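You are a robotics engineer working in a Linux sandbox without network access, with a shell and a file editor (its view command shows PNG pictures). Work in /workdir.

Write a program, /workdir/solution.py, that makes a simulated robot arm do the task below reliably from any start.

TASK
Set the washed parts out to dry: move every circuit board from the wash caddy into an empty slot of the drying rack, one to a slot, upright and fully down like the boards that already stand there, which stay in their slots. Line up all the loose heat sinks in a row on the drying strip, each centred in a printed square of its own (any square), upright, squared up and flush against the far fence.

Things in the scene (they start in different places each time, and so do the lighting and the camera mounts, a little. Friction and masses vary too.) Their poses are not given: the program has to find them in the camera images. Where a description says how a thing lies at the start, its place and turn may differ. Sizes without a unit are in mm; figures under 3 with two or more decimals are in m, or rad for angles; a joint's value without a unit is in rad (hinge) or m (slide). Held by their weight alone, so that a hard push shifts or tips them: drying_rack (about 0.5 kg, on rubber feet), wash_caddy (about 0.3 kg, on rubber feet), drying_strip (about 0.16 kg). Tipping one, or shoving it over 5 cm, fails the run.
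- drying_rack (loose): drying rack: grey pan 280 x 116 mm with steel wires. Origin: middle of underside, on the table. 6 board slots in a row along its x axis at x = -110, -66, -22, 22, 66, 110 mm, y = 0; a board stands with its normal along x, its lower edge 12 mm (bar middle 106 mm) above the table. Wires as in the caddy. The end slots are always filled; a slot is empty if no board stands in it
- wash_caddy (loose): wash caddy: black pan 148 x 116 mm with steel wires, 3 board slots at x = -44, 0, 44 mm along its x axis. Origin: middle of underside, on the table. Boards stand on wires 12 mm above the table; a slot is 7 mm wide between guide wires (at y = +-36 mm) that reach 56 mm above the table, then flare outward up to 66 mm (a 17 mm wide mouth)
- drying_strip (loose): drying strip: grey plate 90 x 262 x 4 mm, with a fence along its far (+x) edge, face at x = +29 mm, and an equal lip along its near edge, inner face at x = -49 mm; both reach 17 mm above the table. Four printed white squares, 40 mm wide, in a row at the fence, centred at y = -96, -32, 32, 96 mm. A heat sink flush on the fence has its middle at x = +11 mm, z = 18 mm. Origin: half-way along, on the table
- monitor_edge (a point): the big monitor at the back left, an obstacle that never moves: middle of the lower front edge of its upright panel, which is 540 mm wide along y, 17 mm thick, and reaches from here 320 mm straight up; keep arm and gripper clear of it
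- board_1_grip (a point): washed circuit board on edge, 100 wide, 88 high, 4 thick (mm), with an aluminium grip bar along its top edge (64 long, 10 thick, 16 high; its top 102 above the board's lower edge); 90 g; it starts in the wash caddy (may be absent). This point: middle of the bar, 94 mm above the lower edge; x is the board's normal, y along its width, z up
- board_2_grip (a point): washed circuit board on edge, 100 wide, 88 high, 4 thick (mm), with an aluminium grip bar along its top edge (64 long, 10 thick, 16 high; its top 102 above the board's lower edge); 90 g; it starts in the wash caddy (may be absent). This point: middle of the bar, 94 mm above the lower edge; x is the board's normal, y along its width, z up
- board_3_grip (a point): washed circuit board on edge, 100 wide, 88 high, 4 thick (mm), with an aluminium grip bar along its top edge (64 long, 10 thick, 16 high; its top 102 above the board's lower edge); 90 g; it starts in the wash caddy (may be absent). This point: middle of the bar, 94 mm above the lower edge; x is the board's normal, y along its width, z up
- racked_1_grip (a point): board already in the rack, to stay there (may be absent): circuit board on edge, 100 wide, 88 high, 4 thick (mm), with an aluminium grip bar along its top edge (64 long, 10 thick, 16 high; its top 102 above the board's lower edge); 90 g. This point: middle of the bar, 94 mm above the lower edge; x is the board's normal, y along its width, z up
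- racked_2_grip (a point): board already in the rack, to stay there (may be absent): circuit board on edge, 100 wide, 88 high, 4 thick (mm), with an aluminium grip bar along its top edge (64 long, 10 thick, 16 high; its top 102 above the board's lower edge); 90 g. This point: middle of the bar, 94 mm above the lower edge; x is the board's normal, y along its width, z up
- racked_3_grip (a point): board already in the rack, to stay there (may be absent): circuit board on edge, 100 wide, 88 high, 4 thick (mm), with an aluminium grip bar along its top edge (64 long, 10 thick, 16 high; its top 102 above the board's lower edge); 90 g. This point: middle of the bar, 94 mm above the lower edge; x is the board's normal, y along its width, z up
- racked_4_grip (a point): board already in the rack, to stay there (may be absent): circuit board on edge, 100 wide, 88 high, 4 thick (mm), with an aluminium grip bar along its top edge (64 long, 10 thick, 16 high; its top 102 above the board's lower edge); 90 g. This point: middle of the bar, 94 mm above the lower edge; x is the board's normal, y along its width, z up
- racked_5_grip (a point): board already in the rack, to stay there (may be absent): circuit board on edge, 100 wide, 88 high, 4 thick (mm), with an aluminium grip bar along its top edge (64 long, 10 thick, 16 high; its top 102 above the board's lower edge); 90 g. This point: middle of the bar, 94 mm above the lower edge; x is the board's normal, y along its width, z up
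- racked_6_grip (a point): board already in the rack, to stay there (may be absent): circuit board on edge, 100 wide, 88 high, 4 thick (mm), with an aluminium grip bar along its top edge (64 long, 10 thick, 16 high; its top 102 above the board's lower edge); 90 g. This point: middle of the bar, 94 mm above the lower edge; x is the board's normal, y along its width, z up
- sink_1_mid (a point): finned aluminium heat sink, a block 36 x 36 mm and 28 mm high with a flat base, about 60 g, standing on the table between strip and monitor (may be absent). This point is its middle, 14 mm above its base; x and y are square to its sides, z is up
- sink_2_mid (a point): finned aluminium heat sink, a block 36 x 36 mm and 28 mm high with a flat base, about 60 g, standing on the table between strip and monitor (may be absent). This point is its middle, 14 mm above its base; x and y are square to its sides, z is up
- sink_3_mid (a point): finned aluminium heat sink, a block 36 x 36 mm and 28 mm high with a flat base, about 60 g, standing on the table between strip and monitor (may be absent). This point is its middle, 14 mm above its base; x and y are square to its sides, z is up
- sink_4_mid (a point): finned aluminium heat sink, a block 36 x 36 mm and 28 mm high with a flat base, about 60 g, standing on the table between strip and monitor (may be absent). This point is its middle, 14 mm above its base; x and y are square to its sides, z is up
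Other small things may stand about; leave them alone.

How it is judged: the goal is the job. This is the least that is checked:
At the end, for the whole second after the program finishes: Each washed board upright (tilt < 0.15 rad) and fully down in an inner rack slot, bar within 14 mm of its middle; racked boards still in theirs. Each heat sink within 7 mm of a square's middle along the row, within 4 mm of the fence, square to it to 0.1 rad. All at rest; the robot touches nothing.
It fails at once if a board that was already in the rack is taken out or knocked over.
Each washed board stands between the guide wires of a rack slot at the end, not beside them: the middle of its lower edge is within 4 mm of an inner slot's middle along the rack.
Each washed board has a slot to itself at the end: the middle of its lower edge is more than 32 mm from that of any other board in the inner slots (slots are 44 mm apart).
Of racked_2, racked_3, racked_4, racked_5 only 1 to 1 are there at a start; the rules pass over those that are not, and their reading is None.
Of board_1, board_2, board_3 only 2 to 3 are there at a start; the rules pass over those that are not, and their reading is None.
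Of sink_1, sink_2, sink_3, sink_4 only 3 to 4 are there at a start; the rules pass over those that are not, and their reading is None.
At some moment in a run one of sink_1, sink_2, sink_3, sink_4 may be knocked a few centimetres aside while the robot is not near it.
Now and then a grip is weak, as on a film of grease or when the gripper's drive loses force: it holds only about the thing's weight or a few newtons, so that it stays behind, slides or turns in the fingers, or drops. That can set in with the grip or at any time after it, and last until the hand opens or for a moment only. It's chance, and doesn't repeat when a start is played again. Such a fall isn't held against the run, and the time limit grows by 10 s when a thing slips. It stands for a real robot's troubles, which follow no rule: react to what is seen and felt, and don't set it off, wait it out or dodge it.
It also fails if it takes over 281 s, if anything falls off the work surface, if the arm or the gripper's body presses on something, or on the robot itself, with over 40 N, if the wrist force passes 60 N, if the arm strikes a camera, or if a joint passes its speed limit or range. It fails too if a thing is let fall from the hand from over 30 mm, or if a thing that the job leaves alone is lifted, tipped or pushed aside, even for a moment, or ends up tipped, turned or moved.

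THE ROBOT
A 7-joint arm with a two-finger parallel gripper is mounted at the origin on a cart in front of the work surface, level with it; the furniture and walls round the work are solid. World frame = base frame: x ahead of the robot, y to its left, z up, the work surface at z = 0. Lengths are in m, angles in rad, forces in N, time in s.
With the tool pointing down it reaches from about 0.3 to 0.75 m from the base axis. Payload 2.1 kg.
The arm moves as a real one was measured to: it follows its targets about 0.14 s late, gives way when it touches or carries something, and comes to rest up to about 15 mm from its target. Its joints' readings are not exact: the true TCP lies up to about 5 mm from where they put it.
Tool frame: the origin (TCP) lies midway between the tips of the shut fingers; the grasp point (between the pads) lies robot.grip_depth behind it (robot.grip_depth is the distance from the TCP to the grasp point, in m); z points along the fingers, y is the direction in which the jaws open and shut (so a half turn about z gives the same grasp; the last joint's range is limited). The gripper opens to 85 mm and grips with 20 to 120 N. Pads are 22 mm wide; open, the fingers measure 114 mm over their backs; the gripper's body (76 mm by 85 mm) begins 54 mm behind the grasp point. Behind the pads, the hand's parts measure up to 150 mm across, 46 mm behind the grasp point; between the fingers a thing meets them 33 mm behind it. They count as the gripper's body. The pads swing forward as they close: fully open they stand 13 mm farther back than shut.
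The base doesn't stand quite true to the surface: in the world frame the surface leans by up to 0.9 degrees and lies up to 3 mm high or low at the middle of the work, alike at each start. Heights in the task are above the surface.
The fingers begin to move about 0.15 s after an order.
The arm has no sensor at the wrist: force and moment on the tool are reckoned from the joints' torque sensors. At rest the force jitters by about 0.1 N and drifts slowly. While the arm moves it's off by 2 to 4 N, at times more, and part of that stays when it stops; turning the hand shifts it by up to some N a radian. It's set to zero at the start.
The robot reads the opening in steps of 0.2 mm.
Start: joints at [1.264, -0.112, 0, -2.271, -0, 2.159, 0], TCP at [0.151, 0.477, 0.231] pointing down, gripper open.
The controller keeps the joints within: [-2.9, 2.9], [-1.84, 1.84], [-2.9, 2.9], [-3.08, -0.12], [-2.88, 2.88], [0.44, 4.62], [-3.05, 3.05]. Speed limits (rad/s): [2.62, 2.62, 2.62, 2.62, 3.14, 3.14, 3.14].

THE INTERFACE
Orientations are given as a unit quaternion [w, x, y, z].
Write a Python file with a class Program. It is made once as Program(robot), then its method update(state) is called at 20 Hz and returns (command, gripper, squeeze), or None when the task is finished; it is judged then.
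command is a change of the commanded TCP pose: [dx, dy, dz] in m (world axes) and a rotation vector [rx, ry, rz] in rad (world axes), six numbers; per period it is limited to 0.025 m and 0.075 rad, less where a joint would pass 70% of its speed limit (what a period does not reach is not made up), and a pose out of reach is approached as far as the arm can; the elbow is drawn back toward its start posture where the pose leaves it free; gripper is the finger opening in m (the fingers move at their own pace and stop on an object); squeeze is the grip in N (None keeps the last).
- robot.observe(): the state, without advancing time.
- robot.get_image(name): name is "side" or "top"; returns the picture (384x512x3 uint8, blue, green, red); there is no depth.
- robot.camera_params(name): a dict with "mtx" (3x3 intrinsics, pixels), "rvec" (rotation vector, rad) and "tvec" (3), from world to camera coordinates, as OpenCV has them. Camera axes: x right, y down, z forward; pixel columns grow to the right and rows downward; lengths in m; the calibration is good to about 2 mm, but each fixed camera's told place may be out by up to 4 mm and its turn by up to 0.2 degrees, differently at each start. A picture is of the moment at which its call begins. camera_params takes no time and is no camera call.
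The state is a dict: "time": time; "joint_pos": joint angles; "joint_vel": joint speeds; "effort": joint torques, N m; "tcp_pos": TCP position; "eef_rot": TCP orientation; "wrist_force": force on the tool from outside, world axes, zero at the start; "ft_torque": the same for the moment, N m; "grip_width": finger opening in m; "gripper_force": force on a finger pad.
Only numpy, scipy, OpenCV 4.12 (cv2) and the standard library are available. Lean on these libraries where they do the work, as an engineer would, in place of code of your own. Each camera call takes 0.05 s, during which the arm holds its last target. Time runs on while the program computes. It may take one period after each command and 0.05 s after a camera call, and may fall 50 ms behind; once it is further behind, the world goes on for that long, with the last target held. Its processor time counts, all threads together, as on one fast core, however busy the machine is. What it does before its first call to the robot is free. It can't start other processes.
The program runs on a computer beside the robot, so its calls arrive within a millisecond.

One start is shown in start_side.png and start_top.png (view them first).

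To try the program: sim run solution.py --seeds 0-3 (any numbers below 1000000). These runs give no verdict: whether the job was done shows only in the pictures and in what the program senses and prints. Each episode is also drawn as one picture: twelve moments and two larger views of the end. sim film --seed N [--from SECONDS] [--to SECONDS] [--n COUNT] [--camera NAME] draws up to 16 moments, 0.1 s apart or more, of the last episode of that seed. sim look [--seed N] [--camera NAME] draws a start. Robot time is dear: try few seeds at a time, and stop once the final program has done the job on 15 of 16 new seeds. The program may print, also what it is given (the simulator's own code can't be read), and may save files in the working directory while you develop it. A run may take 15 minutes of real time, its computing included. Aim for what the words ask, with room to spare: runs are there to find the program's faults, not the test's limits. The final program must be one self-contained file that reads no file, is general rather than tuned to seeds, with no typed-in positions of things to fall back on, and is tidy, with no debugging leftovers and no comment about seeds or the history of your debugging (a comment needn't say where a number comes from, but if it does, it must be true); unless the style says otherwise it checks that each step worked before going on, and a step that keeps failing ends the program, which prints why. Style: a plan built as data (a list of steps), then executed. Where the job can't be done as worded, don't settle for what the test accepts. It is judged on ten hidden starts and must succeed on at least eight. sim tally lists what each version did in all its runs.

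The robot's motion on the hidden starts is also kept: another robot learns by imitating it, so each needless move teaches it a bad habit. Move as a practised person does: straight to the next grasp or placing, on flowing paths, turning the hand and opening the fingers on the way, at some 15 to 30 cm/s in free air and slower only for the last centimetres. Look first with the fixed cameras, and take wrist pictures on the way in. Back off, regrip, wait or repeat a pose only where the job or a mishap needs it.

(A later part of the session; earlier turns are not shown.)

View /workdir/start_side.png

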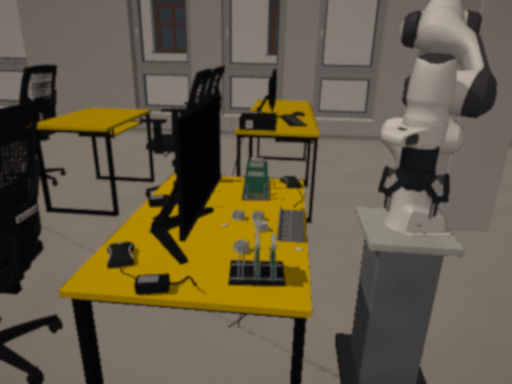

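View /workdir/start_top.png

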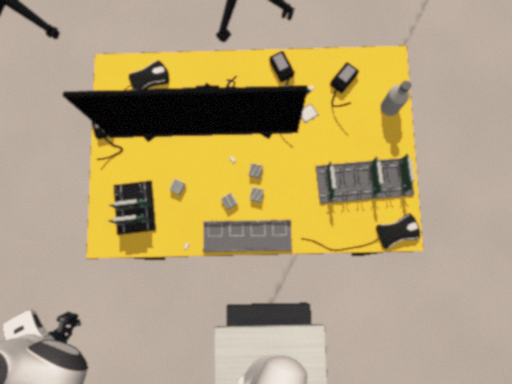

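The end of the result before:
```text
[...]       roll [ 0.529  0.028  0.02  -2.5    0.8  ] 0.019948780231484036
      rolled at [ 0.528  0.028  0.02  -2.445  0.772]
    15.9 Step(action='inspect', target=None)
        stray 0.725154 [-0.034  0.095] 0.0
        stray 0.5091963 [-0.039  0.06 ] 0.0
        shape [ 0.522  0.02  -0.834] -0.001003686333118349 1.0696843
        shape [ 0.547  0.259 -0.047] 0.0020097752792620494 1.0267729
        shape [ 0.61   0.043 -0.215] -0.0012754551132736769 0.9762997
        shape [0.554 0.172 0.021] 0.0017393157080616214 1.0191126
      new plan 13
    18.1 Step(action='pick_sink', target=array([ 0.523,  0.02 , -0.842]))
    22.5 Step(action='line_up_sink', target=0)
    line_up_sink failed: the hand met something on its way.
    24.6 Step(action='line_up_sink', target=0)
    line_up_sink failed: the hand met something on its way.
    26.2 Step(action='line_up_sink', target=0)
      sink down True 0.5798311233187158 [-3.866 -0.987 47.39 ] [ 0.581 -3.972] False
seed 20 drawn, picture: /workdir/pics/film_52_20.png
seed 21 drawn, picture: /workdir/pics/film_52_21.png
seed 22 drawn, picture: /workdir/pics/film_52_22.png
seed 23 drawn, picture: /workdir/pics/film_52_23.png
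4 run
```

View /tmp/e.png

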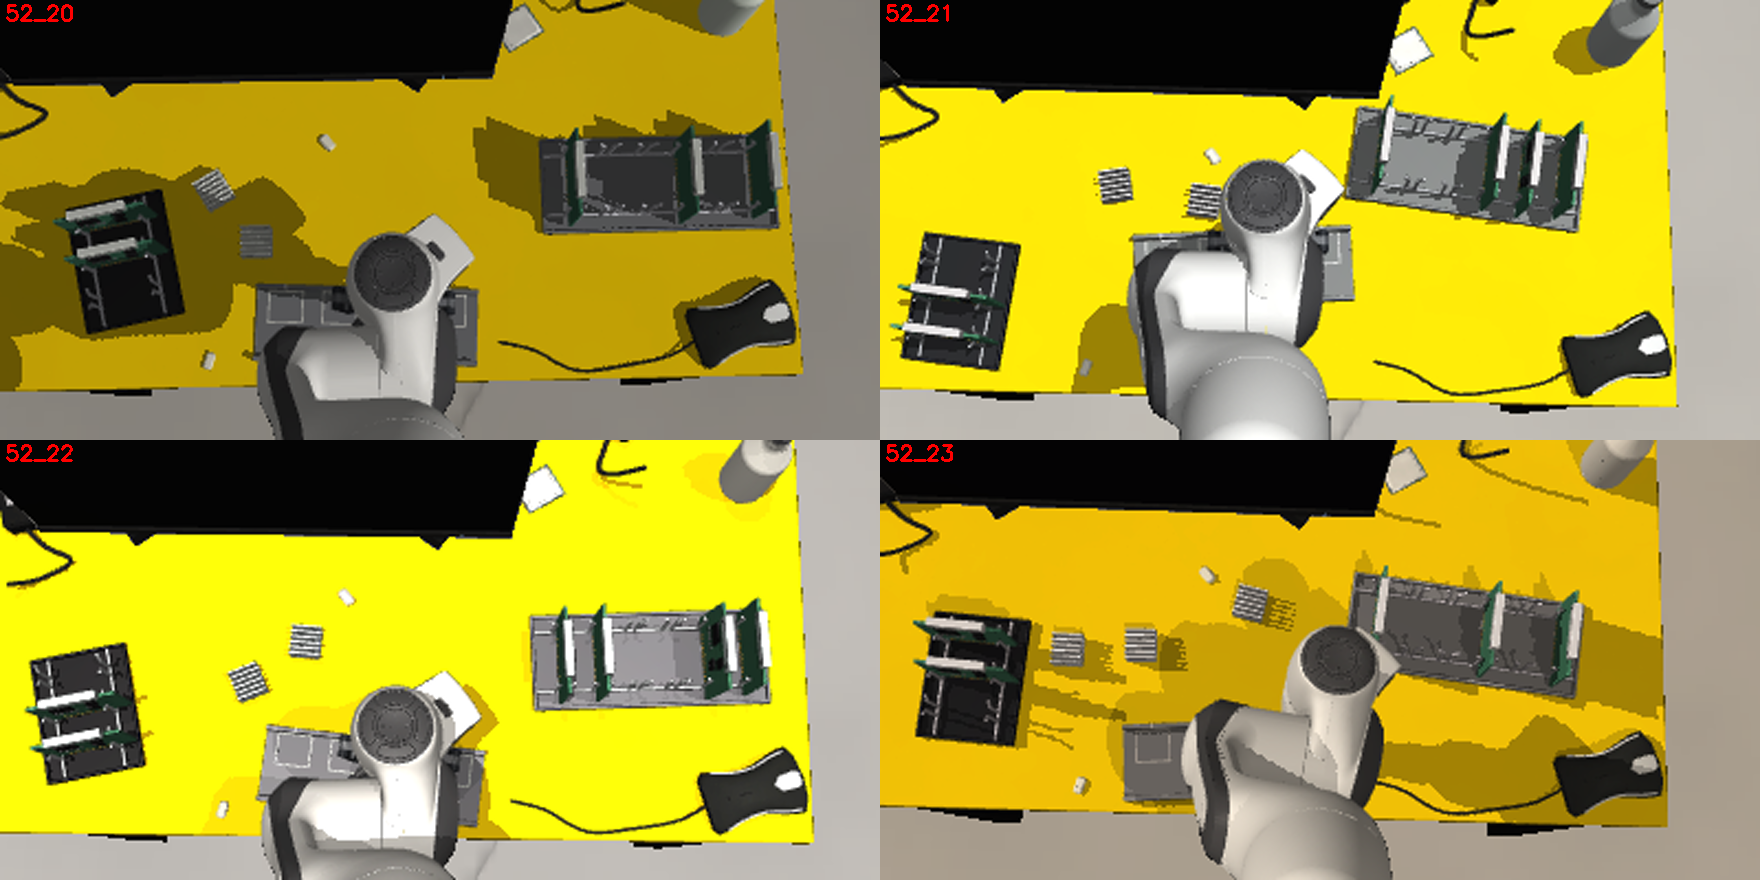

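```bash
cd /workdir; python3 - <<'E'
import pickle,numpy as np
np.set_printoptions(precision=2,suppress=True,linewidth=190,floatmode='fixed')
d=pickle.load(open('logs/84445.pkl','rb'))
for st,e,g,c,n,p in d['log'][::6]:
    if 9<st['time']<25: print('%.1f'%st['time'],p,np.round(e*1e3).astype(int),st['joint_pos'],np.round(st['wrist_force']).astype(int))
E
```

```text
9.1 [ 0.32  0.22  0.20 -0.04 -0.12] [ 1 -1 -1  3  2 -5] [ 0.57 -0.47  0.09 -2.73 -0.05  2.35  0.72] [-3 -3  0]
9.4 [ 0.36  0.15  0.19 -0.04 -0.20] [-2 -2 -2 -2  9 -6] [ 0.46 -0.53 -0.01 -2.83 -0.16  2.48  0.60] [-2 -3  3]
9.7 [ 0.39  0.07  0.14 -0.03 -0.30] [  2  -5  -7  -7  23 -11] [ 0.27 -0.41 -0.13 -2.96 -0.32  2.84  0.47] [-4 -2  2]
10.0 [ 0.42 -0.00  0.08 -0.03 -0.34] [  2   1  -2   6   1 -10] [ 0.05 -0.09 -0.19 -2.92 -0.60  3.17  0.49] [-2 -3  0]
10.3 [ 0.42 -0.02  0.04 -0.08 -0.33] [  2   3  -2 -24 -15  32] [ 0.27  0.11 -0.49 -2.86 -0.68  3.33  0.56] [-2 -5  1]
10.6 [ 0.42 -0.02  0.02 -0.08 -0.34] [  3   1   0 -16 -12  36] [ 0.42  0.21 -0.60 -2.86 -0.61  3.42  0.55] [-3 -4  2]
10.9 [ 0.43 -0.02  0.02 -0.07 -0.35] [ -1   1  -1 -12  -3  27] [ 0.42  0.22 -0.59 -2.85 -0.58  3.43  0.52] [-2 -4  1]
11.2 [ 0.43 -0.02  0.02 -0.07 -0.35] [-3  1 -1 -8 -1 23] [ 0.41  0.22 -0.58 -2.85 -0.55  3.43  0.49] [-4 -4  5]
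11.5 [ 0.43 -0.03  0.03 -0.07 -0.34] [-3 10  8 13 -8 34] [ 0.45  0.17 -0.60 -2.87 -0.44  3.38  0.39] [-2 -4 -1]
11.8 [ 0.43 -0.00  0.05 -0.11 -0.31] [  5 -11   9 -24  15 -41] [ 0.33  0.03 -0.37 -2.90 -0.14  3.24  0.21] [-2 -3  0]
12.1 [ 0.43  0.00  0.06 -0.25 -0.20] [   9  -14    3   11   36 -189] [ 0.02  0.00 -0.03 -2.78 -0.28  2.98  0.51] [-5 -2 -1]
12.4 [ 0.45 -0.00  0.06 -0.60 -0.08] [   9    0    1   23   75 -166] [ 0.00  0.04 -0.00 -2.66 -0.07  2.79  0.66] [-6 -5 -1]
12.7 [ 0.48  0.01  0.06 -0.99  0.10] [ -5  -5  -2   4  72 -95] [-0.02  0.14  0.01 -2.48  0.23  2.60  0.78] [-6 -3  0]
13.0 [ 0.49  0.01  0.06 -1.37  0.28] [ -2   0   1  11  70 -37] [-0.09  0.18  0.02 -2.43  0.51  2.54  0.88] [-8 -3 -2]
13.3 [ 0.50  0.01  0.06 -1.71  0.43] [ -5   1  -1  31  67 -16] [-0.15  0.20  0.05 -2.43  0.84  2.57  0.90] [-10  -2  -1]
13.6 [ 0.51  0.02  0.06 -2.06  0.58] [-2  3  2 56 43 13] [-0.19  0.20  0.11 -2.47  1.30  2.66  0.81] [-10  -1  -3]
13.9 [ 0.52  0.02  0.06 -2.33  0.72] [ 2  1  0 67 23  5] [-0.19  0.20  0.15 -2.50  1.85  2.70  0.56] [-11  -1  -3]
14.2 [ 0.52  0.03  0.04 -2.44  0.77] [ 6 -6  0 59  8 -7] [-0.17  0.25  0.15 -2.49  2.12  2.68  0.40] [-10   3  -3]
14.5 [ 0.53  0.03  0.03 -2.44  0.77] [ 1 -1  0 61 11 -1] [-0.15  0.29  0.11 -2.47  2.14  2.66  0.36] [-8  3 -1]
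14.8 [ 0.53  0.03  0.02 -2.44  0.77] [ 0 -1 -1 61 12 -1] [-0.12  0.31  0.07 -2.46  2.16  2.65  0.35] [-8  3 -1]
15.1 [ 0.53  0.03  0.02 -2.39  0.77] [-1 -1  0 52 38  7] [-0.10  0.33  0.05 -2.45  2.10  2.63  0.35] [-7  2 -1]
15.4 [ 0.53  0.03  0.02 -2.38  0.75] [-2 -1  0 58 27 -3] [-0.08  0.33  0.04 -2.44  2.08  2.64  0.38] [-7  2 -1]
15.7 [ 0.53  0.03  0.02 -2.38  0.75] [-2  1  1 63 26 -1] [-0.07  0.33  0.03 -2.44  2.08  2.64  0.38] [-8  3 -1]
16.0 [ 0.53  0.03  0.02 -2.38  0.75] [-2  1  7 64 25 -3] [-0.06  0.32  0.02 -2.44  2.07  2.64  0.39] [-8  3 -4]
16.3 [ 0.53  0.03  0.07 -2.38  0.72] [-5  4  2 71 22 -2] [-0.03  0.18  0.03 -2.50  1.94  2.72  0.57] [-8  0 -4]
16.6 [ 0.49  0.08  0.13 -2.39  0.62] [-5  3 -2 66 29 -9] [ 0.09 -0.08  0.12 -2.65  1.62  2.90  1.08] [-8  2 -2]
16.9 [ 0.45  0.13  0.17 -2.38  0.53] [-17  14  13  11  68 -31] [ 0.10 -0.29  0.27 -2.79  1.10  2.91  1.75] [-8  0 -2]
17.2 [ 0.39  0.20  0.19 -2.40  0.40] [ -9   7   8 -17  70 -28] [-0.01 -0.50  0.57 -2.83  0.77  2.70  2.32] [-8  2 -1]
17.5 [ 0.34  0.26  0.19 -2.41  0.24] [ -7  11  11  -5  68 -30] [-0.03 -0.55  0.77 -2.75  0.59  2.51  2.67] [-7  1 -1]
17.8 [ 0.29  0.33  0.19 -2.40  0.11] [ -3   4   9  -5  77 -42] [-0.03 -0.50  0.92 -2.61  0.48  2.34  2.92] [-10   2   0]
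18.1 [ 0.27  0.35  0.19 -2.39  0.05] [ -5   1  13  -3  64 -50] [-0.10 -0.46  1.02 -2.53  0.46  2.27  2.98] [-9  0  1]
18.5 [ 0.28  0.35  0.19 -2.37  0.05] [ -5   0  12   0  66 -51] [-0.11 -0.46  1.03 -2.53  0.45  2.27  2.95] [-11   2   0]
18.8 [ 0.30  0.32  0.19 -2.17  0.05] [ -7   3  10 -10  66 -37] [-0.08 -0.45  0.93 -2.56  0.42  2.29  2.71] [-9  1  0]
19.1 [ 0.32  0.29  0.19 -1.85  0.04] [ -6   2  11 -31  47 -35] [ 0.03 -0.39  0.72 -2.59  0.34  2.32  2.34] [-9 -1  0]
19.4 [ 0.35  0.26  0.19 -1.52  0.05] [ -4   2  11 -48  25 -36] [ 0.11 -0.34  0.52 -2.59  0.27  2.33  1.95] [-10  -2   0]
19.7 [ 0.37  0.22  0.19 -1.19  0.05] [ -4   2  12 -60   9 -35] [ 0.17 -0.30  0.36 -2.58  0.21  2.32  1.56] [-7 -3  0]
20.0 [ 0.40  0.19  0.19 -0.86  0.06] [ -4   3  12 -63 -17 -33] [ 0.19 -0.25  0.22 -2.53  0.16  2.30  1.16] [-7 -3  0]
20.3 [ 0.42  0.15  0.19 -0.53  0.05] [ -4   2  12 -56 -30 -33] [ 0.20 -0.19  0.12 -2.48  0.11  2.27  0.78] [-6 -4 -1]
20.6 [ 0.45  0.12  0.19 -0.20  0.05] [ -3   1  12 -44 -37 -33] [ 0.20 -0.14  0.04 -2.42  0.07  2.25  0.40] [-5 -3  1]
20.9 [0.48 0.08 0.14 0.19 0.05] [ -4   0  11 -20 -49 -37] [ 0.20 -0.02 -0.02 -2.37  0.04  2.31  0.01] [-3 -2  2]
21.3 [0.51 0.04 0.08 0.55 0.05] [ -4  -1  11  10 -57 -24] [ 0.14  0.21 -0.04 -2.30  0.01  2.45 -0.46] [ 0 -2  2]
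21.6 [0.53 0.02 0.02 0.75 0.06] [ -4   2  14  16 -63 -39] [ 0.09  0.36 -0.04 -2.25 -0.00  2.55 -0.70] [ 1 -2  1]
21.9 [0.53 0.02 0.00 0.77 0.05] [ -4   2  11  11 -63 -43] [ 0.07  0.41 -0.02 -2.24 -0.00  2.59 -0.72] [ 1 -1  0]
22.2 [ 0.53  0.02 -0.00  0.77  0.05] [ -4   2  11   8 -64 -44] [ 0.06  0.43 -0.01 -2.24 -0.00  2.60 -0.72] [-4 -1  7]
22.5 [0.53 0.02 0.00 0.77 0.04] [-10   5   7   5 -54 -45] [ 0.05  0.42 -0.01 -2.23  0.00  2.60 -0.74] [-1 -4  8]
22.8 [0.53 0.01 0.00 0.77 0.04] [-10   5   9   5 -53 -45] [ 0.05  0.42 -0.01 -2.23  0.00  2.60 -0.74] [ 0 -3  4]
23.1 [0.53 0.02 0.01 0.73 0.05] [-11   0  18  -8 -65 -49] [ 0.05  0.40 -0.01 -2.24  0.02  2.57 -0.71] [ 1  0 -3]
23.4 [ 0.50 -0.00  0.02  0.50  0.06] [ -9   0  15 -25 -65 -59] [ 0.05  0.31 -0.04 -2.34  0.05  2.56 -0.54] [ 0 -1 -1]
23.8 [ 0.45 -0.03  0.02  0.15  0.09] [ -8   2  16 -32 -54 -64] [ 0.05  0.23 -0.10 -2.47  0.08  2.61 -0.27] [-1 -3 -2]
24.1 [ 0.44 -0.03  0.02  0.02  0.08] [-12   0   5 -37 -37 -56] [ 0.04  0.21 -0.11 -2.51  0.11  2.64 -0.19] [-4 -3 17]
24.4 [ 0.45 -0.03  0.02  0.06  0.12] [ -6   0   1 -38 -38 -31] [ 0.04  0.24 -0.10 -2.46  0.09  2.58 -0.20] [-4 -4 10]
24.7 [ 0.45 -0.03  0.03  0.06  0.13] [ -5   0  19 -39 -49 -39] [ 0.03  0.22 -0.10 -2.46  0.08  2.54 -0.20] [-2 -4 -2]
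25.0 [ 0.45 -0.03  0.04  0.06  0.12] [ -5   1  13 -42 -49 -36] [ 0.02  0.20 -0.10 -2.46  0.08  2.53 -0.20] [-2 -3 -1]
```

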